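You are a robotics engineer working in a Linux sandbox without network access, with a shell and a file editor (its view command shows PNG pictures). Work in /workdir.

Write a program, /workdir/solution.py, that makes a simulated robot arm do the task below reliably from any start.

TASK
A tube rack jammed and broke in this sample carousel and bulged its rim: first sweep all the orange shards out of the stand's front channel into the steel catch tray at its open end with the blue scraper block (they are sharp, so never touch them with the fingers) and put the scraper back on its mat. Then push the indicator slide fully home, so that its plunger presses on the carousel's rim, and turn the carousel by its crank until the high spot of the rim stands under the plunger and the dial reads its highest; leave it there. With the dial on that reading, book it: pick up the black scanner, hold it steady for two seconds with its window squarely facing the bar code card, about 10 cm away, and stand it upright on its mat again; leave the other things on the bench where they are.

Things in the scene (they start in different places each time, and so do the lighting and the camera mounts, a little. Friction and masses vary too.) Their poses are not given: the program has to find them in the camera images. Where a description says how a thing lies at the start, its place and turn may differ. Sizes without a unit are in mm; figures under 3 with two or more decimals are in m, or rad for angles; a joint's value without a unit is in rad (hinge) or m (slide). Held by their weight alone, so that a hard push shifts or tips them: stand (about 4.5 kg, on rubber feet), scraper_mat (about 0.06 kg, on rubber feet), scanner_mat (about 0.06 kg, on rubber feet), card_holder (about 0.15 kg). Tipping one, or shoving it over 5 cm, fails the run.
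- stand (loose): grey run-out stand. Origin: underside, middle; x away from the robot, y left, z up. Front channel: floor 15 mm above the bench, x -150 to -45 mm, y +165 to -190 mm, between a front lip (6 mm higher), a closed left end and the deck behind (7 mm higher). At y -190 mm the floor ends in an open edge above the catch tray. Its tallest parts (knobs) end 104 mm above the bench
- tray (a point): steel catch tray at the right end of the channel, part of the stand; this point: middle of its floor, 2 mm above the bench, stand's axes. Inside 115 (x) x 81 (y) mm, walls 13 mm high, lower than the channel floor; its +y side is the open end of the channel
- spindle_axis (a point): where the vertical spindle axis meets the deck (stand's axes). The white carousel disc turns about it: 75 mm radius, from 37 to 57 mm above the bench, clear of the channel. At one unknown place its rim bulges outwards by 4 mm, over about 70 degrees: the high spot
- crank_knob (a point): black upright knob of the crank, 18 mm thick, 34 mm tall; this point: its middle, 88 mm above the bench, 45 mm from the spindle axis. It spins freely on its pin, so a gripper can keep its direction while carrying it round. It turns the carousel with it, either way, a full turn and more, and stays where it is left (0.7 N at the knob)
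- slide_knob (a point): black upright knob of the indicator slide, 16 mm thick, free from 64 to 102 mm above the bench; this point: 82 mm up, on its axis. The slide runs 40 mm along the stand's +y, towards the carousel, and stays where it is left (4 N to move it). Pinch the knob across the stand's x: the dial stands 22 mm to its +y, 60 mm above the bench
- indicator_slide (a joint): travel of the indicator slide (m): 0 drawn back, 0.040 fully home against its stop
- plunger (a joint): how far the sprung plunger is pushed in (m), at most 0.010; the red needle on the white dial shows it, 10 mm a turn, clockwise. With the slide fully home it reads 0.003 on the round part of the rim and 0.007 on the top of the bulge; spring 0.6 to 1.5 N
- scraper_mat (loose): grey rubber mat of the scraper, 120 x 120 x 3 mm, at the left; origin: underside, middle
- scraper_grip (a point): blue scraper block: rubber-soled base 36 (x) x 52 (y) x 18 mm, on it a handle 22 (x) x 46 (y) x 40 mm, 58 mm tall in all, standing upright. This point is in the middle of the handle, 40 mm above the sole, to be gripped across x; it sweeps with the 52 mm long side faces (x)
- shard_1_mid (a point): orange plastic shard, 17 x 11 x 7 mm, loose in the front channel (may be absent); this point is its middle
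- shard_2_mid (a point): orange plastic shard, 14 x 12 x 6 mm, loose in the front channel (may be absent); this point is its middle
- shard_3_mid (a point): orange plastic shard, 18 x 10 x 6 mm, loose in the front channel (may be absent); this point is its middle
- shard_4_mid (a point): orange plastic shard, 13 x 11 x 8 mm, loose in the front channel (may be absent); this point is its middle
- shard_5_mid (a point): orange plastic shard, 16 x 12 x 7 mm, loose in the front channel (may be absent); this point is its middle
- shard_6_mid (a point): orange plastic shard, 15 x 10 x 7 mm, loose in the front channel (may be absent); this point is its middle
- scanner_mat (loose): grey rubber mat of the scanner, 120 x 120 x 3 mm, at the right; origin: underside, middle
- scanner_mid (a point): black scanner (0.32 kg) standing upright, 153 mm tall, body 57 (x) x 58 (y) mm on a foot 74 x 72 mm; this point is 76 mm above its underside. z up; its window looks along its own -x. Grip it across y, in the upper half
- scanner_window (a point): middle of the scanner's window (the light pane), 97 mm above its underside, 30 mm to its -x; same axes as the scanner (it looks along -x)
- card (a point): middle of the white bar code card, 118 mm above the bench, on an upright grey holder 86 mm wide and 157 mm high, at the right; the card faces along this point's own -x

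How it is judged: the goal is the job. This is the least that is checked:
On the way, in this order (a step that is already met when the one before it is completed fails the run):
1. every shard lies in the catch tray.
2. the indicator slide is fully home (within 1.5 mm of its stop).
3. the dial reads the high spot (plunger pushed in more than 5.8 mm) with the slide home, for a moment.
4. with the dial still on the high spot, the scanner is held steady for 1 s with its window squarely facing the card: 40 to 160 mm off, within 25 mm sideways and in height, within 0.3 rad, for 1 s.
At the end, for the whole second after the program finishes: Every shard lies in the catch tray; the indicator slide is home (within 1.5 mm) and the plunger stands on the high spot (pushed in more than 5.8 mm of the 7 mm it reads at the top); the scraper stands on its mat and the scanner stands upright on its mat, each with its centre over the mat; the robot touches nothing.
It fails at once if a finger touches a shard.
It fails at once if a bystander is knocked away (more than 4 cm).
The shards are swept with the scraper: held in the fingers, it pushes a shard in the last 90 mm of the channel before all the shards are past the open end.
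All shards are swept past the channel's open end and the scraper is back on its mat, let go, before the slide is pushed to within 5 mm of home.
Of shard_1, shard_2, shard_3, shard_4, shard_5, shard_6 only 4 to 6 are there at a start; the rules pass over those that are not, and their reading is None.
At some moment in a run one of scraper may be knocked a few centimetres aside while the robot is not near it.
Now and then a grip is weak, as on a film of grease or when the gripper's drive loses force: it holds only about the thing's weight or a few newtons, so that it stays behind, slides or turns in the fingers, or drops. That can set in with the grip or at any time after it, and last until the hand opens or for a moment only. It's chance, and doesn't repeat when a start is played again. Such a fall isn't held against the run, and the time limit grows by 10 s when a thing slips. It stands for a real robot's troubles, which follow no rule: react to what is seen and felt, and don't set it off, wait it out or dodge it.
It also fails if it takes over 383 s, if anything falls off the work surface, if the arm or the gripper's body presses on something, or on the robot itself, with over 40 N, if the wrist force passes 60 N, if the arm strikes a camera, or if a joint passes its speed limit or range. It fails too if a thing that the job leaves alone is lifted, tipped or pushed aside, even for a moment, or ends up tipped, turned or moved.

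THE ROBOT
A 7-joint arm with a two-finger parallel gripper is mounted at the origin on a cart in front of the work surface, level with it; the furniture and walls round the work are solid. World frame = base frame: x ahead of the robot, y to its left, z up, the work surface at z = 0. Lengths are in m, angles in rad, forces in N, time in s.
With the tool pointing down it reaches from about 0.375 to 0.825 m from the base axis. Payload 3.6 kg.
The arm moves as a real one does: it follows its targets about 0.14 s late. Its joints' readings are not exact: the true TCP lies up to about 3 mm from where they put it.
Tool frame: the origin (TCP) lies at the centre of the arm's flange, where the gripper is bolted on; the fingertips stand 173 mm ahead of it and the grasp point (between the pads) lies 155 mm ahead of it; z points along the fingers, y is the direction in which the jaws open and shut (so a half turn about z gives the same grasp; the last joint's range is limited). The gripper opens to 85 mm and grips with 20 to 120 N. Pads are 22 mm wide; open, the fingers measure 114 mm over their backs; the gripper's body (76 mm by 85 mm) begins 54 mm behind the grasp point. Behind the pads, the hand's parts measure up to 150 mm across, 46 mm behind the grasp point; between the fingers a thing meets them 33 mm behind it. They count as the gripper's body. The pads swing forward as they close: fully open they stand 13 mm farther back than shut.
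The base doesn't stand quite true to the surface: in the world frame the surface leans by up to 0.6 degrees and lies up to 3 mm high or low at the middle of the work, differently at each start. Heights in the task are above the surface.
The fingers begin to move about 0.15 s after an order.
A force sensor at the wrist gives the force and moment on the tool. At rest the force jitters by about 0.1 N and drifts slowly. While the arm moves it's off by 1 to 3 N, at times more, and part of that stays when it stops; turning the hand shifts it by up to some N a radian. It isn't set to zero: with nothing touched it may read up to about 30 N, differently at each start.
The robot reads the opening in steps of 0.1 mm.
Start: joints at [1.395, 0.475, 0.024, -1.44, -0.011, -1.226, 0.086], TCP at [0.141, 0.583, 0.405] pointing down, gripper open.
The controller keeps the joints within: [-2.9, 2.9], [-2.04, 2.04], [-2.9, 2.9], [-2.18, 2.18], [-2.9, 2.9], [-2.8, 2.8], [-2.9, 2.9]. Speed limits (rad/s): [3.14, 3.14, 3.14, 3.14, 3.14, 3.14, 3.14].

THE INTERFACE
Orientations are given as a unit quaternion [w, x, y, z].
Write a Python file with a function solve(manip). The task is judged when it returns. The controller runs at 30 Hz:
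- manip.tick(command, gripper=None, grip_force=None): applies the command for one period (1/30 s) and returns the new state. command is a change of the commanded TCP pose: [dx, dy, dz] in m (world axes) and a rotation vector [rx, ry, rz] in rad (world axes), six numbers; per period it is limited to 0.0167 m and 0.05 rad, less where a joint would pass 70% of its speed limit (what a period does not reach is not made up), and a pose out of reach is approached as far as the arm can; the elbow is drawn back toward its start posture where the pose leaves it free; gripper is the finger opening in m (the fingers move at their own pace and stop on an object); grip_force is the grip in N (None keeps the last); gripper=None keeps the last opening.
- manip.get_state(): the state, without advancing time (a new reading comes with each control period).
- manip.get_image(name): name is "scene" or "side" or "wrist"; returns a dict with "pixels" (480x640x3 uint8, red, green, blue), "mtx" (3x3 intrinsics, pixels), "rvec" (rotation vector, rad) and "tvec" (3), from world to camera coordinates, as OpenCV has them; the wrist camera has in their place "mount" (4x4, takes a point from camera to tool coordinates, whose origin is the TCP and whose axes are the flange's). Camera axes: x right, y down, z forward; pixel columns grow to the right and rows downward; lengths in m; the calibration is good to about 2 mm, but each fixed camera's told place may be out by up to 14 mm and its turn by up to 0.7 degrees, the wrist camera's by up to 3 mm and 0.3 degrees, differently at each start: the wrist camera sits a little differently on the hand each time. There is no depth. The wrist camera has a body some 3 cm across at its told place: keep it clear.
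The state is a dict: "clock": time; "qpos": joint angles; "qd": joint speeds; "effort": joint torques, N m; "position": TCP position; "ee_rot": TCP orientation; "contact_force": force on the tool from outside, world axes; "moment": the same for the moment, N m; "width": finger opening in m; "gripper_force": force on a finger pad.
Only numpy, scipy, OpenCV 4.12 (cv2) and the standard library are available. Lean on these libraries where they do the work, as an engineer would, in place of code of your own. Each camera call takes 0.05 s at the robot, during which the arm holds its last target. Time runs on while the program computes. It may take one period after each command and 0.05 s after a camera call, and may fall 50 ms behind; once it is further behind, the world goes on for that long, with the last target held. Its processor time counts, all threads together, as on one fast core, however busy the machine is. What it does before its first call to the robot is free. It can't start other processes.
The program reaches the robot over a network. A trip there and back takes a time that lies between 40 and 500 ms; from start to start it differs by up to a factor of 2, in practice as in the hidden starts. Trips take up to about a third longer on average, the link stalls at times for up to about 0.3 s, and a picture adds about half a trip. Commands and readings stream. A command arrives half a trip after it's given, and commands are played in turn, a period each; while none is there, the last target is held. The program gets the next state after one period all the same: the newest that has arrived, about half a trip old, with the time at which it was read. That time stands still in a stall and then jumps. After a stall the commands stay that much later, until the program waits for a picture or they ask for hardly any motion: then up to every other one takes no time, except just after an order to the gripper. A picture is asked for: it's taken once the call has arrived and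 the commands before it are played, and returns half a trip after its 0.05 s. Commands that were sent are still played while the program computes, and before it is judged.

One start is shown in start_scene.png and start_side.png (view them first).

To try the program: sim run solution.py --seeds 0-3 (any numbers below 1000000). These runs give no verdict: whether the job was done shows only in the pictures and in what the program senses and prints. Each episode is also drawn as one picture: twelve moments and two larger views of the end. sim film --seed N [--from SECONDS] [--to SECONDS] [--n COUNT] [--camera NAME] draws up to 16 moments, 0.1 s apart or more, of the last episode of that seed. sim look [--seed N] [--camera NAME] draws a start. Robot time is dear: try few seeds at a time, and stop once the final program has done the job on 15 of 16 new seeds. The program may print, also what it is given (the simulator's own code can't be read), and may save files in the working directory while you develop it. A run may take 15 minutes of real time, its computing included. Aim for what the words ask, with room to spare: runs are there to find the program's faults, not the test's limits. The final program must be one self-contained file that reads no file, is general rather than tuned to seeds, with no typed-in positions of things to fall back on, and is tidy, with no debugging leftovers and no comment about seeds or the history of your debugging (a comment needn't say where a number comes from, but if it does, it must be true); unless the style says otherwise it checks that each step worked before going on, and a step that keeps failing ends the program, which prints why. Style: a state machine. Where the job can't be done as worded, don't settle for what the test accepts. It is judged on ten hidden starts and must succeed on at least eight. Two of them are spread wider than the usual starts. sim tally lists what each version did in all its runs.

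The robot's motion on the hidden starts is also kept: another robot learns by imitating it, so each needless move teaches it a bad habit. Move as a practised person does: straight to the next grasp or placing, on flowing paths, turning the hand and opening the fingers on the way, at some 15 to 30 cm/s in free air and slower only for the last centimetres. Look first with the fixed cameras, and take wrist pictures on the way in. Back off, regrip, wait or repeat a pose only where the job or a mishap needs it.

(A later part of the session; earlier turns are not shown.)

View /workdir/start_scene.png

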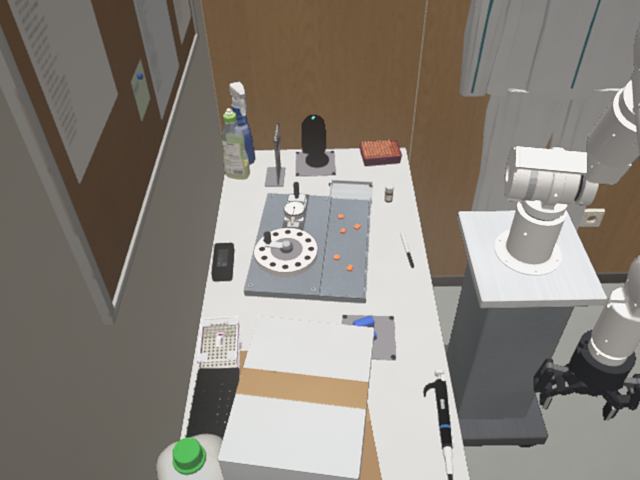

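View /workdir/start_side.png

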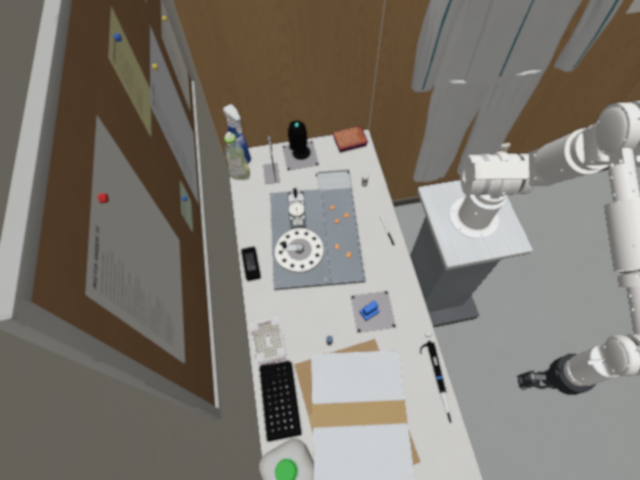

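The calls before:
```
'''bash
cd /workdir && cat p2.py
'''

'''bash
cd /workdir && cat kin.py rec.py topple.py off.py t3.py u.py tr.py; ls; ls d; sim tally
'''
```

```text


# ---------------------------------------------------------------- the job

def plan_lanes(shards):
    """The strokes (x and starting y, in the stand's frame) that clear these shards."""
    nearest, farthest = shards[:, 0].min(), shards[:, 0].max()
    front = CHANNEL_X[0] + BLADE_HALF + np.clip(nearest - CHANNEL_X[0] - 12 * MM, 5.5 * MM, 9 * MM)
    back = CHANNEL_X[1] - BLADE_HALF - np.clip(CHANNEL_X[1] - farthest - 12 * MM, 5.5 * MM, 9 * MM)
    single = np.clip((nearest + farthest) / 2, front, back)
    covered = (single == front or nearest > single - 12 * MM) and (single == back or farthest < single + 12 * MM)
    lanes = []
    for x in [single] if covered else [back, front]:
        rearmost = shards[np.abs(shards[:, 0] - x) < BLADE_HALF + 16 * MM, 1].max(initial=CHANNEL_Y[0] + 30 * MM)
        lanes.append((x, min(rearmost + 48 * MM, CHANNEL_Y[1] - 26 * MM)))
    return lanes


def grasp_on(place, tool):
    """The hand's pose that grips an upright or leaning tool from above, with the lesser turn of the wrist."""
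    return place @ hand_pose(tool.grip * UP, wrap(yaw_of(place), tool.symmetry) - yaw_of(place))


def grasp_on_lying(place, tool, floor):
    """The hand's pose that grips a lying tool with the jaws level and the fingers leaning towards its foot."""
    axis = place[:3, 2]
    jaws = np.cross(UP, axis) / np.linalg.norm(np.cross(UP, axis))
    fingers = np.cross(jaws, axis) * np.cos(np.pi / 6) - axis * np.sin(np.pi / 6)
    camera_side = np.cross(jaws, fingers)
    flip = 1 if camera_side[:2] @ place[:2, 3] > -0.5 * np.linalg.norm(place[:2, 3]) else -1
    grasp = np.eye(4)
    grasp[:3] = np.c_[flip * camera_side, flip * jaws, fingers, apply(place, tool.grip * UP)]
    tips = apply(grasp, [(11 * MM, 0, 18 * MM), (-11 * MM, 0, 18 * MM)])[:, 2].min()
    intrusion = (tool.balls[:, 3] - apply(inverse(grasp) @ place, tool.balls[:, :3])[:, 2]).max()
    return grasp @ pose((0, 0, -max((floor - tips) / -fingers[2], intrusion - 28 * MM, 0.0)))


class Job:
    """The state machine. Each state does one step, checks it and returns the next state."""

    TRIES = 6
    HOP = 13 * MM                       # the scraper's height over the channel's floor between strokes
    CLEAR_OF_ALL = 0.25                 # a height of the grasp point above everything in the work area

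    def __init__(self, manip):
        self.manip = manip
        self.arm = Arm(manip)
        self.stand = self.holder = self.hub = None
        self.slope = 0.0                    # of the bench, along the channel
        self.skim = 2.2 * MM                # the scraper's height over the floor at the end of a stroke
        self.spindle_seen_by = {}           # by fixed camera
        self.places, self.mats = {}, {}     # by tool name: its last known pose; its mat's pose
        self.tool = SCRAPER                 # the tool in use, or next to be used
        self.gripped = self.held = None     # its pose in the hand when gripped, and now
        self.lanes = []
        self.scanned = False
        self.lead_in = []                   # a retreat that the next move flows out of
        self.troubles = Counter()

    def run(self):
        state = self.survey
        while state:
            print(f"{self.arm.state['clock']:5.1f} s  {state.__name__}")
            try:
                state = state()
            except Trouble as trouble:
                print(f"         {trouble}")
                self.troubles[state.__name__] += 1
                if self.troubles[state.__name__] >= self.TRIES:
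                    print(f"Giving up: {state.__name__} failed {self.TRIES} times, last because {trouble}.")
                    return
                if state in (self.push_slide, self.turn_crank) and self.arm.target[2, 3] < 0.13:
                    self.arm.release(KNOB_OPENING)
                    self.rise(0.18)
                state = trouble.then or self.fallback(state)
        print("Done: shards in the tray, dial on the high spot, card scanned, tools on their mats.")

    def fallback(self, state):
        """Where to go on from after a trouble that names no remedy."""
        if self.held is not None and state not in (self.check_hold, self.stand_up):
            return self.check_hold
        if self.held is not None or state in (self.fetch, self.regrip, self.search, self.stand_up):
            if self.held is not None:
                self.places[self.tool.name], self.held = self.arm.measured() @ self.held, None
            self.arm.release(max(self.tool.opening, self.arm.width))
            return self.search
        return self.inspect if state == self.push_slide else state

    # ------------------------------------------------------------ moving and looking

    def go(self, *legs, **options):
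        legs, self.lead_in = self.lead_in + list(legs), []
        self.arm.move(*legs, **options)

    def carry(self, *legs, **options):
        """Move the held tool: the legs give its poses, not the hand's."""
        self.go(*(leg._replace(goal=leg.goal @ inverse(self.held)) for leg in legs), holding=True, **options)

    def rise(self, height):
        """Have the next move begin by climbing straight up to this height."""
        climb = height - self.arm.target[2, 3]
        self.lead_in = [Leg(raised(self.arm.target, climb), FAST, climb / 3)] if climb > 5 * MM else []

    def lift(self):
        """Have the next move begin by lifting the held tool to where it can travel.

        From the bench or a mat, that is high enough for the fingers to clear a tool that stays behind."""
        place = self.arm.target @ self.held
        ground = self.ground(place[:3, 3], self.tool.foot).max()
        climb = ground + (self.HOP if ground > self.stand[2, 3] + 10 * MM else 42 * MM) - place[2, 3]
        self.lead_in = [Leg(raised(self.arm.target, climb), 0.18, climb / 3.5)] if climb > 3 * MM else []

    def descend(self, grasp, height):
        """Come in along the fingers from this far back, slowing for the last centimetre."""
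        self.go(Leg(grasp @ pose((0, 0, -height)), FAST, 20 * MM), Leg(grasp @ pose((0, 0, -12 * MM)), 0.16),
                Leg(grasp, NEAR), limit=18)

    def on_stand(self, point, turn=0.0):
        return hand_pose(apply(self.stand, point), yaw_of(self.stand) + turn)

    def scatter(self, state):
        """A sidestep that gives a repeated look a new point of view."""
        tries = self.troubles[state.__name__]
        return (ring(2.4 * tries, 25 * MM) + 15 * MM * UP) * min(tries, 1)

    def fixed_view(self, name):
        """A fixed camera's picture, its pose shifted to agree with the wrist camera about the stand."""
        view = View.fixed(self.manip.get_image(name))
        view.frame = pose(apply(self.stand, SPINDLE) - self.spindle_seen_by[name]) @ view.frame
        return view

    def ground(self, centre, radius):
        """The surface's height at a point and on two circles round it."""
        points = centre + np.vstack([np.zeros(3)] + [ring(np.arange(24) * np.pi / 12, r) for r in (radius / 2, radius)])
        x, y, _ = apply(inverse(self.stand), points).T
        heights = np.full(len(points), self.stand[2, 3])
        for mat in self.mats.values():
            offsets = np.abs(apply(inverse(mat), points)[:, :2]).max(1)
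            heights[offsets < 2 * MAT_HALF] = mat[2, 3]
            heights[offsets < MAT_HALF] += MAT_TOP
        for (x0, x1), (y0, y1), height in ((TRAY_X, TRAY_Y, CHANNEL_FLOOR), (STAND_X, STAND_Y, DECK_TOP),
                                           (CHANNEL_X, CHANNEL_Y, CHANNEL_FLOOR)):
            heights[(x > x0) & (x < x1) & (y > y0) & (y < y1)] = self.stand[2, 3] + height
        return heights

    def on_tray(self, centre, radius):
        x, y, _ = apply(inverse(self.stand), centre)
        return TRAY_X[0] - radius < x < TRAY_X[1] + radius and TRAY_Y[0] - radius < y < TRAY_Y[1] + radius

    def on_mat(self, tool, place):
        return np.abs(apply(inverse(self.mats[tool.name]), place[:3, 3])[:2]).max() < MAT_HALF - 10 * MM

    def note_mat(self, view, near):
        mat = find_mat(view, near)
        if mat is not None and self.tool.name not in self.mats:
            self.mats[self.tool.name] = mat
        if self.tool.name not in self.mats:
            raise Trouble(f"the {self.tool.name}'s mat is not in the wrist picture")

    def check_scraper(self):
        """Make sure, with the side camera, that the scraper stands on its mat."""
        near = self.places["scraper"][:3, 3]
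        place, misfit = find_upright(self.fixed_view("side"), SCRAPER, near, 0.2, near[2])
        print('   scraper', None if place is None else place[:3, 3] - near, misfit)
        if place is None or misfit > 3.5 * MM or not self.on_mat(SCRAPER, place):
            self.tool = SCRAPER
            self.places["scraper"] = pose(near) if place is None else place
            raise Trouble("the scraper does not stand on its mat", self.fetch)

    # ------------------------------------------------------------ gripping

    def grip(self, grasp, place):
        """Shut the fingers on the tool, which the pads centre and square between them."""
        self.arm.close(self.tool.width, self.tool.force)
        self.gripped = inverse(grasp) @ place
        self.gripped[[0, 2], 3] = (inverse(self.arm.measured()) @ place)[[0, 2], 3]
        self.held = self.gripped
        self.lift()

    def check_grip(self):
        """Take a wrist picture, and from it the tool's pose in the hand.

        Returns the picture, and whether the tool has slipped or is weakly held."""
        view = self.arm.look()
        if self.arm.width < self.tool.width - 8 * MM:
            last, self.held = self.arm.last_grip @ self.held, None
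            self.places[self.tool.name] = pose(last[:3, 3] * (1, 1, 0), yaw_of(last))
            self.rise(self.tool.grip + 0.09)
            raise Trouble(f"the {self.tool.name} is out of the fingers", self.fetch)
        self.held, slipped = find_in_hand(view, self.arm.measured(), self.tool, self.gripped)
        return view, slipped or self.arm.weak

    def set_down(self, place):
        self.carry(Leg(place, GENTLE))
        self.arm.release(self.tool.opening)
        self.places[self.tool.name], self.held = place, None
        self.lead_in = [Leg(self.arm.target @ pose((0, 0, -75 * MM)), FAST, 30 * MM)]

    def use_tool(self):
        """The state that comes next with the tool in the hand."""
        if self.tool is SCRAPER:
            return self.sweep if self.lanes else self.put_back
        return self.put_back if self.scanned else self.scan

    # ------------------------------------------------------------ states: the job

    def survey(self):
        """Get the rough layout from the fixed cameras."""
        side, scene = (View.fixed(self.manip.get_image(name)) for name in ("side", "scene"))
        stand, score = rough_stand(side, side.cast(side.matrix[:2, 2], 0.0), 0.3, np.radians(np.arange(-30, 31, 2.5)))
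        if score < 0.4:
            raise Trouble("the stand is not in the side picture")
        other, _ = rough_stand(scene, apply(stand, SPINDLE * (1, 0, 1)), 0.05, [yaw_of(stand)])
        self.spindle_seen_by = {"side": apply(stand, SPINDLE), "scene": apply(other, SPINDLE)}
        scene.frame = pose((stand - other)[:3, 3]) @ scene.frame
        for tool, leftwards in ((SCRAPER, 1), (SCANNER, -1)):
            place, _ = find_upright(side, tool, apply(stand, (0, leftwards * 0.35, 0)), 0.35, MAT_TOP)
            if place is None:
                raise Trouble(f"the {tool.name} is not in the side picture")
            self.places[tool.name] = place if tool is SCRAPER else pose(place[:3, 3])   # too round to show its turn
        self.holder, _ = find_holder([side, scene], 0.0, apply(stand, (0.12, -0.29, 0)), 0.13, 6.5 * MM,
                                     np.radians(np.arange(-45, 46, 10)))
        self.stand = stand
        return self.locate_stand

    def locate_stand(self):
        """On the way to the scraper, glance at the stand and the shards."""
        spot = self.places["scraper"][:3, 3] + (-0.01, 0, 0.27) + self.scatter(self.locate_stand)
        self.go(Leg(self.arm.aimed(spot, 0.15, apply(self.stand, (0, 0, DECK_TOP)), (450, 130)), FAST),
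                opening=SCRAPER.opening)
        view = self.arm.look()
        stand, _ = refine_stand(view, self.stand, np.array([np.mean(CHANNEL_X), 0, CHANNEL_FLOOR]), rough=True)
        shards = find_shards(view, stand)
        if len(shards) == 0:
            raise Trouble("no shards are in the wrist picture")
        shift = pose((apply(stand, SPINDLE) - apply(self.stand, SPINDLE)) * (1, 1, 0))
        self.places = {name: shift @ place for name, place in self.places.items()}
        self.stand, self.holder, self.lanes = stand, shift @ self.holder, plan_lanes(shards)
        print('   ', self.stand[:3, 3], round(yaw_of(self.stand), 4), len(shards), np.array(self.lanes).ravel())
        return self.fetch

    def fetch(self):
        """Look at the tool on the way in, then grip it."""
        tool, near = self.tool, self.places[self.tool.name]
        floor = self.ground(near[:3, 3], 0.0)[0]
        back_off = (15 * MM, 0, 0.132) if tool is SCRAPER else (30 * MM, 0, 0.232)
        self.go(Leg(hand_pose(np.r_[near[:2, 3], floor], wrap(yaw_of(near), tool.symmetry)) @ inverse(pose(back_off)), FAST),
                opening=tool.opening)
        view = self.arm.look()
        self.note_mat(view, near[:3, 3])
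        floor = self.ground(near[:3, 3], 0.0)[0]
        place, misfit = find_upright(view, tool, near[:3, 3], 0.13, floor)
        if place is not None and misfit < 3 * tool.misfit:
            under = self.ground(place[:3, 3], tool.foot)
            leaning = self.ground(place[:3, 3], 4 * MM).min() < under.max() - MM
            if leaning or abs(under[0] - floor) > MM:
                place, misfit = find_upright(view, tool, place[:3, 3], 0.13, (under.min() + under.max()) / 2 if leaning else under[0])
            if leaning and place is not None:
                place, misfit = refit_leaning(view, tool, place)
        print('   ', self.mats[tool.name][:3, 3], None if place is None else (place[:3, 3], yaw_of(place)), misfit)
        if misfit > tool.misfit or tilt_of(place) > 0.25:
            self.places[tool.name] = near if place is None else pose(place[:3, 3])
            raise Trouble(f"the {tool.name} is not seen standing there")
        grasp = grasp_on(place, tool)
        self.places[tool.name] = place
        self.descend(grasp, 55 * MM)
        self.grip(grasp, place)
        return self.use_tool()

    def sweep(self):
        """One stroke down the channel, from behind the shards to just past the open end."""
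        x, start = self.lanes[0]
        landing = x + np.clip(np.mean(CHANNEL_X) - x, -5 * MM, 5 * MM)      # well clear of the walls
        end = CHANNEL_Y[0] + 5 * MM

        def at(across, y, gap):
            place = self.stand @ pose((across, y, CHANNEL_FLOOR + gap + self.slope * (y - start)))
            return place @ pose(yaw=0.0 if self.held[0, 0] > 0 else np.pi)

        self.carry(Leg(at(landing, start, self.HOP), CARRY))
        view, slipped = self.check_grip()
        if slipped:
            raise Trouble("the scraper has slipped in the fingers", self.regrip)
        self.stand, slope = refine_stand(view, self.stand, np.array([x, start, CHANNEL_FLOOR]))
        self.slope = self.slope if slope is None else np.clip(slope, -0.01, 0.01)
        print('   ', self.stand[:3, 3], slope)
        try:
            self.carry(Leg(at(landing, start - 3 * MM, self.skim + 1.2 * MM), 0.045, 4 * MM),
                       Leg(at(x, start - 22 * MM, self.skim + 0.6 * MM), NEAR, 8 * MM), Leg(at(x, end, self.skim), SWEEP),
                       give=(UP, self.stand[:3, 0]))
        except Trouble as trouble:
            if self.arm.weak:
                raise
            self.skim += 0.7 * MM
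            self.lift()
            raise Trouble(str(trouble), self.check_channel) from None
        self.lanes.pop(0)
        self.lead_in = [Leg(at(landing, end + 6 * MM, self.HOP) @ inverse(self.held), NEAR, 6 * MM)]
        if self.lanes:
            return self.sweep
        self.carry(Leg(at(landing, end + 45 * MM, self.HOP), CARRY))
        return self.check_channel

    def check_channel(self):
        """Look for shards left behind: near the open end with the wrist camera, elsewhere with a fixed one."""
        if self.lead_in:
            self.carry()
        view, slipped = self.check_grip()
        self.stand, _ = refine_stand(view, self.stand, np.array([CHANNEL_X[1], CHANNEL_Y[0], CHANNEL_FLOOR]))
        afar = find_shards(self.fixed_view("scene"), self.stand)
        left = np.vstack([find_shards(view, self.stand), afar[afar[:, 1] > CHANNEL_Y[0] + 20 * MM]])
        self.lanes = plan_lanes(left) if len(left) else []
        if slipped:
            raise Trouble("the scraper has slipped in the fingers", self.regrip)
        if len(left):
            print(left)
            if self.troubles["check_channel"] > self.troubles["sweep"]:      # it may be riding over them
                self.skim = max(self.skim - 0.7 * MM, 0.8 * MM)
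            raise Trouble("shards are left in the channel", self.sweep)
        return self.put_back

    def put_back(self):
        """Carry the tool to the middle of its mat, stand it there and let go."""
        down = pose(apply(self.mats[self.tool.name], MAT_TOP * UP), yaw_of(self.arm.target @ self.held))
        self.carry(Leg(raised(down, 28 * MM), CARRY, 20 * MM), Leg(raised(down, 9 * MM), 0.1))
        _, slipped = self.check_grip()
        self.set_down(raised(down, 2.5 * MM if slipped else 0.8 * MM))
        return self.final_check if self.scanned else self.inspect

    def inspect(self):
        """From over the stand, make sure the channel is clear and the scraper is on its mat; find the slide."""
        spot = apply(self.stand, (-0.03, -0.06, 0.26)) + self.scatter(self.inspect)
        self.go(Leg(self.arm.aimed(spot, yaw_of(self.stand) + 0.15, apply(self.stand, (0, -0.04, DECK_TOP)), (335, 165)),
                    FAST), opening=KNOB_OPENING)
        view = self.arm.look()
        self.stand, _ = refine_stand(view, self.stand, DIAL_HOME, rough=True)
        self.check_scraper()
        left = find_shards(view, self.stand)
        if len(left):
            self.lanes = plan_lanes(left)
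            raise Trouble("shards are left in the channel", self.fetch)
        self.hub, _ = read_dial(view, self.stand)
        return self.push_slide

    def push_slide(self):
        """Pinch the slide's knob and push until its stop is felt."""
        def at(hub_y):
            return self.on_stand((DIAL_HOME[0], hub_y - KNOB_BEHIND_HUB, 86 * MM), np.pi / 2)

        self.descend(at(self.hub[1]), 55 * MM)
        self.arm.close(15.5 * MM, 30, meanwhile=self.check_scraper)
        rest, along = self.arm.force, self.stand[:3, 1]
        self.go(Leg(at(DIAL_HOME[1] - 2 * MM), NEAR), Leg(at(DIAL_HOME[1] + 7 * MM), 0.04),
                holding=True, give=(UP, self.stand[:3, 0]))
        self.arm.press(along, rest, 10.0, 14 * MM)
        strain = (self.arm.target - self.arm.measured())[:3, 3] @ along
        print('   pressed', (rest - self.arm.force) @ along, strain)
        self.go(Leg(pose(-max(strain - 4 * MM, 0) * along) @ self.arm.target, NEAR))
        self.arm.release(KNOB_OPENING)
        self.lead_in = [Leg(raised(self.arm.target, 55 * MM), FAST, 20 * MM)]
        return self.turn_crank

    def turn_crank(self):
        """Check the slide, find the bulge, and carry the crank's knob round the shorter way."""
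        def at(bearing):
            return self.on_stand(SPINDLE * (1, 1, 0) + ring(bearing, CRANK_RADIUS) + 93 * MM * UP, np.pi / 2)

        self.go(Leg(self.on_stand((SPINDLE[0], -10 * MM, 0.195) + self.scatter(self.turn_crank) / 3, np.pi / 2), FAST),
                opening=KNOB_OPENING)
        view = self.arm.look()
        self.stand, _ = refine_stand(view, self.stand, SPINDLE)
        self.hub, reading = read_dial(view, self.stand)
        print('   ', self.hub, reading * 1e3)
        if reading < LEAST_AT_HOME or self.hub[1] < DIAL_HOME[1] - 1.5 * MM:
            raise Trouble("the slide is not home", self.push_slide)
        crank = find_crank(view, self.stand)
        turn = wrap(PLUNGER_BEARING - find_bulge(view, self.stand))
        print('   ', np.degrees([crank, turn]))
        self.descend(at(crank), 45 * MM)
        self.arm.close(17.5 * MM, 20)
        bearings = np.linspace(crank, crank + turn, int(abs(turn) / 0.15) + 2)[1:]
        self.go(*(Leg(at(bearing), 0.09, 10 * MM) for bearing in bearings), holding=True, give=(UP,), limit=35)
        self.arm.hold(0.1)
        self.arm.release(KNOB_OPENING)
        self.lead_in = [Leg(raised(self.arm.target, 60 * MM), FAST, 25 * MM)]
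        return self.check_dial

    def check_dial(self):
        """On the way to the scanner, read the dial and find the card in one picture."""
        middle = (apply(self.stand, DIAL_HOME) + apply(self.holder, CARD / 2)) / 2
        spot = middle * (1, 1, 0) + (-0.09, 0, 0.29) + self.scatter(self.check_dial)
        self.go(Leg(self.arm.aimed(spot, 0.0, middle, (340, 170)), FAST), opening=FULLY_OPEN)
        view = self.arm.look()
        self.stand, _ = refine_stand(view, self.stand, DIAL_HOME)
        self.hub, reading = read_dial(view, self.stand)
        print(f"         the dial reads {reading / MM:.2f} mm")
        if reading < LEAST_ON_TOP:
            raise Trouble("the dial is not on the high spot", self.turn_crank)
        reach = 0.12 if self.troubles["check_dial"] else 28 * MM
        holder, score = find_holder([view], self.stand[2, 3], self.holder[:3, 3], reach, 4 * MM,
                                    yaw_of(self.holder) + np.radians([-10, -5, 0, 5, 10]))
        print('   holder', (holder - self.holder)[:3, 3], yaw_of(holder), yaw_of(self.holder), score)
        if score < 0.55:
            raise Trouble("the card holder is not where it was seen")
        self.holder, self.tool = holder, SCANNER
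        return self.fetch

    def scan(self):
        """Hold the scanner's window before the card for two seconds, a little high if the stand is in its foot's way."""
        facing = self.holder @ pose(CARD - WINDOW - (READING_DISTANCE, 0, 0))
        over_ground = self.ground(facing[:3, 3], SCANNER.foot + 15 * MM).max() + 9 * MM
        self.carry(Leg(raised(facing, max(over_ground - facing[2, 3], 0.0)), CARRY))
        aimed = self.held
        for wait in (0.0, 1.3):
            self.arm.hold(wait)
            _, slipped = self.check_grip()
            if self.arm.weak or (slipped and np.abs(self.held - aimed)[:3, 3].max() > 5 * MM):
                raise Trouble("the scanner has slipped in the fingers", self.after_slip())
        self.scanned = True
        return self.put_back

    def final_check(self):
        """Draw back, and make sure both tools stand on their mats."""
        tool, near = self.tool, self.places[self.tool.name]
        self.go(Leg(hand_pose(near[:3, 3], yaw_of(self.arm.target)) @ pose((-25 * MM, 0, -0.235)), FAST))
        place, misfit = find_upright(self.arm.look(), tool, near[:3, 3], 0.1, near[2, 3])
        print('   ', tool.name, None if place is None else place[:3, 3] - near[:3, 3], misfit)
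        if misfit > tool.misfit or not self.on_mat(tool, place):
            raise Trouble(f"the {tool.name} does not stand on its mat", self.fetch)
        if tool is not SCRAPER:
            self.check_scraper()
        return None

    # ------------------------------------------------------------ states: mishaps

    def after_slip(self):
        """A tool that hangs firmly after a short slide can be used as it is; otherwise it is taken afresh."""
        slide = self.held[2, 3] - self.gripped[2, 3]
        firm = self.tool is SCANNER and not self.arm.weak and slide < 12 * MM and self.troubles["scan"] < 1
        return self.use_tool() if firm else self.regrip

    def check_hold(self):
        """After a jolt or a slack grip, see how the tool lies in the hand."""
        _, slipped = self.check_grip()
        if slipped:
            return self.after_slip()
        self.lift()
        return self.use_tool()

    def regrip(self):
        """Stand the tool on the nearest flat ground on the way to its mat, and grip it afresh."""
        tool, place = self.tool, self.arm.target @ self.held
        for spot in np.linspace(place[:3, 3], self.mats[tool.name][:3, 3], 40):
            ground = self.ground(spot, tool.foot)
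            if np.ptp(ground) < 4 * MM and not self.on_tray(spot, tool.foot):
                break
        flat = pose(np.r_[spot[:2], ground.max() + MM], yaw_of(place))
        self.go(Leg(pose((flat - place)[:3, 3] * (1, 1, 0)) @ self.arm.target, NEAR, 5 * MM),
                Leg(flat @ inverse(self.held), GENTLE), limit=18)
        if self.arm.width < tool.width - 8 * MM:
            raise Trouble(f"the {tool.name} dropped")
        self.places[tool.name], self.held = flat, None
        self.arm.release(tool.width + 16 * MM)
        grasp = grasp_on(flat, tool)
        self.go(Leg(grasp, NEAR), limit=18)
        self.grip(grasp, flat)
        return self.use_tool()

    def search(self):
        """Find a tool that fell or was knocked, from two points of view above it."""
        tool = self.tool
        near = np.r_[self.places[tool.name][:2, 3], 35 * MM]
        self.rise(self.CLEAR_OF_ALL)
        views, sightings = [], []
        for sideways in (40 * MM, -40 * MM):
            spot = near * (1, 1, 0) + (-0.05, -sideways * np.sign(near[1]), self.CLEAR_OF_ALL + 0.04)
            self.go(Leg(self.arm.aimed(spot + 2 * self.scatter(self.search), 0.0, near, (345, 150)), FAST))
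            views.append(self.arm.look())
            sightings.append(sighting(views[-1], tool, near))
            if sightings[-1] is None:
                self.widen_search(near)
            near = views[-1].cast(sightings[-1].mean(0), near[2])
            self.places[tool.name] = pose(near)
            if sightings[-1].min() == 0 or sightings[-1][:, 0].max() == views[-1].pixels.shape[1] - 1:
                raise Trouble(f"the {tool.name} is at the edge of the picture")
        place, misfit = find_fallen(views, sightings, tool, near)
        print('   fallen', place, misfit)
        if misfit > 1.5 * tool.misfit:
            raise Trouble(f"what is seen does not have the {tool.name}'s shape")
        balls = apply(place, tool.balls[:, :3]) - np.outer(tool.balls[:, 3], UP)
        lowest = balls[balls[:, 2].argmin()]
        sight = views[0].frame[:3, 3] + views[1].frame[:3, 3] - 2 * near
        place = pose(sight / sight[2] * np.clip(self.ground(lowest, 0.0)[0] - lowest[2], -25 * MM, 25 * MM)) @ place
        self.places[tool.name] = place
        if tool.name not in self.mats:
            self.note_mat(views[-1], place[:3, 3])
        if tilt_of(place) > 0.7:
            return self.stand_up
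        if tilt_of(place) < 0.1 and self.troubles["fetch"] < 2:
            return self.fetch
        grasp = grasp_on(place, tool)
        self.go(Leg(grasp @ pose((0, 0, -0.1)), FAST), opening=tool.opening)
        self.descend(grasp, 55 * MM)
        self.grip(grasp, place)
        return self.use_tool()

    def widen_search(self, near):
        """Ask the side camera where the tool went."""
        side = self.fixed_view("side")
        spots = [side.cast(patch.mean(0), near[2]) for patch in self.tool.patches(side, near)]
        spots = [spot for spot in spots if np.linalg.norm(spot - near) < 0.3]
        self.places[self.tool.name] = pose(min(spots, key=lambda spot: np.linalg.norm(spot - near), default=near))
        raise Trouble(f"the {self.tool.name} is not in the wrist picture")

    def stand_up(self):
        """Grip a lying tool at a slant, turn it upright in the air and stand it on its mat."""
        tool, place = self.tool, self.places[self.tool.name]
        ground = self.ground(apply(place, tool.grip * UP), 30 * MM).max()
        among_shards = ground > self.stand[2, 3] + 10 * MM and tool is SCRAPER
        grasp = grasp_on_lying(place, tool, ground + (9 * MM if among_shards else 4 * MM))
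        across = tool is SCANNER or abs(place[:3, 1] @ grasp[:3, 1]) > 0.7
        self.go(Leg(raised(grasp @ pose((0, 0, -0.07)), 0.03), FAST), opening=tool.opening if across else 70 * MM)
        self.descend(grasp, 45 * MM)
        self.arm.close(tool.width if across else 45 * MM, 100)
        self.held = inverse(grasp) @ place
        mat = apply(self.mats[tool.name], (MAT_TOP + 2 * MM) * UP)
        outward = mat - apply(self.stand, (np.mean(CHANNEL_X), 0, 0))       # the wrist stays over the channel
        slant = inverse(self.held)[:3, 2]
        down = pose(mat, np.arctan2(outward[1], outward[0]) - np.arctan2(slant[1], slant[0]))
        aloft = raised(place, tool.grip + 50 * MM)
        self.carry(Leg(aloft, 0.15, 20 * MM), Leg(raised(down, 60 * MM), 0.15, 20 * MM), Leg(raised(down, 12 * MM), NEAR))
        self.carry(Leg(down, GENTLE))
        self.arm.press(-UP, self.arm.force, 3.0, 6 * MM)
        self.arm.release(FULLY_OPEN if tool is SCANNER or not across else tool.opening)
        self.places[tool.name], self.held = pose(mat), None
        clear = self.arm.target @ pose((0, 0, -60 * MM))
        self.lead_in = [Leg(clear, 0.15, 20 * MM), Leg(raised(clear, 80 * MM), FAST, 30 * MM)]
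        return self.fetch


def solve(manip):
    Job(manip).run()
```

```text
from u import *
def fk(q,L,sg=(1,1,1,-1,1,-1,1)):
    M=np.eye(4); J=[]
    for i in range(7):
        ax=np.array([0,0,1.]) if i%2==0 else np.array([0,1.,0]); M=M@T(L[3*i:3*i+3],np.eye(3)); J.append((M[:3,3].copy(),M[:3,:3]@ax*sg[i])); M=M@T([0,0,0],Rot.from_rotvec(ax*sg[i]*q[i]).as_matrix())
    M=M@T([0,0,0],Rot.from_euler('z',L[21]).as_matrix())
    return M,np.array([np.r_[np.cross(a,M[:3,3]-p),a] for p,a in J]).T
if __name__=='__main__':
    S=[t[2] for t in pickle.load(open('d/r48575.pkl','rb'))['tick'][::60]]
    def mk(x): L=np.zeros(22); L[[5,11,17,20]]=x[:4]; L[[9,15,4,10,16,18]]=x[4:10]; L[21]=x[10]; return L
    def f(x): return np.concatenate([(fk(s['qpos'],mk(x))[0]-tool(s))[:3].ravel() for s in S])
    s=min((least_squares(f,[.3,.4,.4,.1,0,0,0,0,0,0,a]) for a in (0,3.1)),key=lambda s:s.cost); print(s.x.round(4),abs(s.fun).max()); np.save('L.npy',mk(s.x))
    Q=np.array([t[2]['qpos'] for t in pickle.load(open('d/r51638.pkl','rb'))['tick']]); print(Q.min(0),Q.max(0))


_solve = solve
def solve(manip):
    import pickle, traceback, sys
    np.set_printoptions(precision=4, suppress=True, linewidth=170)
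    log = {'img': [], 'tick': []}
    class M:
        def tick(s, c, gripper=None, grip_force=None):
            st = manip.tick(c, gripper=gripper, grip_force=grip_force); log['tick'].append((np.array(c), gripper, st)); return st
        def get_state(s): return manip.get_state()
        def get_image(s, n):
            im = manip.get_image(n); log['img'].append((n, im, manip.get_state(), len(log['tick']))); return im
    try: _solve(M())
    except Exception: traceback.print_exc(file=sys.stdout)
    key = '%05d' % (abs([i for i in log['img'] if i[0] == 'scene'][0][1]['tvec'][0]) * 1e5); print('key', key)
    pickle.dump(log, open('d/r%s.pkl' % key, 'wb'))


_use = Job.use_tool
_done = set()
def _use_tool(self):
    if self.tool.name in _done: return _use(self)
    _done.add(self.tool.name)
    self.carry()
    k = int(abs(self.stand[0, 3]) * 1e3) % 2
    place = self.arm.target @ self.held
    if self.tool is SCRAPER:
        c = apply(self.stand, (-0.1, 0.12, 0.03)) if 0 else place[:3, 3] * (1, 1, 0) + (0, -0.02, 0.035)
        goal = pose(c, -1.0 if k else 0) @ twist([0, 0, 0, -1.1, 0, 0] if not k else [0, 0, 0.004, 0, -1.0, 0])
    else:
        goal = pose(place[:3, 3] * (1, 1, 0) + ((0.0, -0.02, 0.028)), -0.3 if k else 0.2) @ twist([0, 0, 0, -0.6, 0, 0])
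    self.carry(Leg(raised(goal, 0.02), CARRY, .01), Leg(goal, NEAR))
    self.arm.release(FULLY_OPEN); self.arm.hold(.6)
    self.arm.move(Leg(self.arm.target @ pose((0, 0, -0.1)), FAST), opening=0.0 if 0 else None)
    self.arm.step(self.arm.target, 0.0); self.arm.hold(1.2)
    raise Trouble("test topple", self.check_hold)
Job.use_tool = _use_tool
import glob,time,pickle,sys
np=__import__('numpy'); np.set_printoptions(precision=2,suppress=True,linewidth=170)
def load(key):
    L=pickle.load(open(f'd/r{key}.pkl','rb')); M=calibrate_mount(L['img'][0][1]); V=[];H=[]
    for n,im,s,k in L['img']:
        t=pose(s['position'],rotation=Rotation.from_quat(s['ee_rot'],scalar_first=True))
        V.append(View(im['pixels'],im['mtx'],t@M) if n=='wrist' else View.fixed(im)); H.append(t@pose((0,0,GRASP_DEPTH)))
    return L,V,H
import glob,time,pickle
exec(open('p1.py').read()+open('p2.py').read())
np.set_printoptions(precision=3,suppress=True,linewidth=170)
for f in sorted(glob.glob('d/g*.pkl')):
    d=pickle.load(open(f,'rb'))
    class M:
        get_state=lambda s:d['s']
        get_image=lambda s,n:d[n]
    t=time.process_time(); j=Job(M())
    try: j.survey()
    except Exception as e: print(f,repr(e))
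    print('    ',time.process_time()-t,[round(yaw_of(x),2) for x in (j.scraper,j.scanner) if x is not None])
import numpy as np, cv2, pickle
def top(im,z=0.0,x0=0.25,x1=0.95,y0=-0.65,y1=0.65,res=0.001):
    ys=np.arange(y1,y0,-res); xs=np.arange(x1,x0,-res)
    Y,X=np.meshgrid(ys,xs); P=np.stack([X,Y,np.full_like(X,z)],-1).reshape(-1,3)
    R=cv2.Rodrigues(np.array(im['rvec'],float))[0]; c=P@R.T+np.array(im['tvec']); uv=c@np.array(im['mtx']).T; uv=(uv[:,:2]/uv[:,2:]).reshape(*X.shape,2).astype(np.float32)
    return cv2.remap(im['pixels'],uv[...,0],uv[...,1],cv2.INTER_CUBIC)
def save(n,a): cv2.imwrite(n,a[...,::-1])
from scipy.spatial.transform import Rotation as Rot
from scipy.optimize import least_squares
def T(p,R): M=np.eye(4); M[:3,:3]=R; M[:3,3]=p; return M
def tool(st): return T(st['position'],Rot.from_quat(st['ee_rot'],scalar_first=True).as_matrix())
def dT(v): return T(v[:3],Rot.from_rotvec(v[3:]).as_matrix())
def proj(C,K,P,k1=0):
    c=(np.atleast_2d(P)-C[:3,3])@C[:3,:3]; n=c[:,:2]/c[:,2:]; n=n*(1+k1*(n**2).sum(1,keepdims=True)); return n*K[0,0]+K[:2,2]
def back(C,K,uv,z):
    d=C[:3,:3]@np.linalg.solve(K,[uv[0],uv[1],1]); return C[:3,3]+d*(z-C[2,3])/d[2]
def dark(img):
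    g=img.mean(2).astype(np.uint8); out=[]
    ms=cv2.MSER_create(delta=4,min_area=6,max_area=1500,max_variation=.6,min_diversity=0.0); ms.setPass2Only(True)
    for r in ms.detectRegions(255-g)[0]:
        r=r.astype(float); c=r.mean(0); ev=np.linalg.eigvalsh(np.cov(r.T)+np.eye(2)/12)
        if ev[0]/ev[1]>.35 and len(r)/(4*np.pi*np.sqrt(ev.prod()))>.93: out.append([*c,np.sqrt(len(r)/np.pi)])
    return np.array(out)
def sheet(key,out='pics/a.png',sel=None,s=.625,cols=4):
    L=pickle.load(open(f'd/r{key}.pkl','rb')); t=[cv2.putText(cv2.resize(im['pixels'],None,fx=s,fy=s,interpolation=cv2.INTER_AREA),f"{i} {st['clock']:.1f}",(0,20),0,.6,(255,0,0),2) for i,(n,im,st,k) in enumerate(L['img']) if (i>2 if sel is None else i in sel)]
    t+=[t[0]*0]*(-len(t)%cols); save(out,np.vstack([np.hstack(t[i:i+cols]) for i in range(0,len(t),cols)]))
import sys; from u import *
np.set_printoptions(precision=1,suppress=True,linewidth=170)
k,t0,t1,st=sys.argv[1],float(sys.argv[2]),float(sys.argv[3]),int(sys.argv[4]); S=[float(x) for x in sys.argv[5:9]] or [0,0,0,0]; ln=float(sys.argv[9]) if len(sys.argv)>9 else .155
R=Rot.from_euler('z',S[3]).as_matrix()
L=pickle.load(open(f'd/r{k}.pkl','rb')); T=L['tick']; f0=None
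for i in range(0,len(T),st):
  s=T[i][2]
  if t0<s['clock']<t1:
    if f0 is None: f0=s['contact_force']
    M=tool(s); print(round(s['clock'],2),(M[:3,3]+M[:3,2]*ln-S[:3])@R*1e3,'tilt',(M[:3,2]@R)[:2]*1e3,'F',(s['contact_force']-f0)@R,round(s['width']*1e3,1),round(s['gripper_force'],1))
L.npy
ba.py
d
dev.py
devt.py
fly.py
grab.py
kin.py
off.py
p1.py
p2.py
pics
rec.py
rect.py
shp.py
shp2.py
start_scene.png
start_side.png
t1.py
t10.py
t2.py
t3.py
t4.py
t5.py
t6.py
t7.py
t8.py
t9.py
tab.py
topple.py
tr.py
u.py
ba48575.pkl
ba54743.pkl
f48575.pkl
f54743.pkl
g48575.pkl
g49740.pkl
g49793.pkl
g49843.pkl
g50038.pkl
g50079.pkl
g50624.pkl
g50702.pkl
g50710.pkl
g50847.pkl
g51245.pkl
g51286.pkl
g51335.pkl
g51638.pkl
g51909.pkl
g52116.pkl
g52372.pkl
g53397.pkl
g54144.pkl
g54179.pkl
g54228.pkl
g54471.pkl
g54522.pkl
g54743.pkl
r48575.pkl
r50710.pkl
r51286.pkl
r51638.pkl
r52116.pkl
r54471.pkl
r54522.pkl
r54743.pkl
version 1, grab.py: 8 runs, on seeds 0-7; peak wrist force 0 N, highest fall 0 mm, largest shift of a thing to be left alone 0 mm
version 2, fly.py: 2 runs, on seeds 0-1; peak wrist force 3 N, highest fall 0 mm, largest shift of a thing to be left alone 0 mm
version 3, grab.py: 24 runs, on seeds 0-23; peak wrist force 0 N, highest fall 0 mm, largest shift of a thing to be left alone 0 mm
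version 4, dev.py: 2 runs, on seeds 0-1; peak wrist force 35 N, highest fall 1 mm, largest shift of a thing to be left alone 0 mm
version 5, dev.py: 4 runs, on seeds 1-4; peak wrist force 47 N, highest fall 2 mm, largest shift of a thing to be left alone 0 mm
version 6, dev.py: 4 runs, on seeds 1-4; peak wrist force 54 N, highest fall 3 mm, largest shift of a thing to be left alone 0 mm
version 7, dev.py: 4 runs, on seeds 1-4; peak wrist force 25 N, highest fall 3 mm, largest shift of a thing to be left alone 0 mm
version 8, dev.py: 4 runs, on seeds 1,5-7; peak wrist force 26 N, highest fall 4 mm, largest shift of a thing to be left alone 0 mm
version 9, devt.py: 2 runs, on seeds 0,4; peak wrist force 22 N, highest fall 4 mm, largest shift of a thing to be left alone 94 mm
version 10, devt.py: 2 runs, on seeds 0,2; peak wrist force 24 N, highest fall 20 mm, largest shift of a thing to be left alone 0 mm
The program as it stands hasn't run.
```

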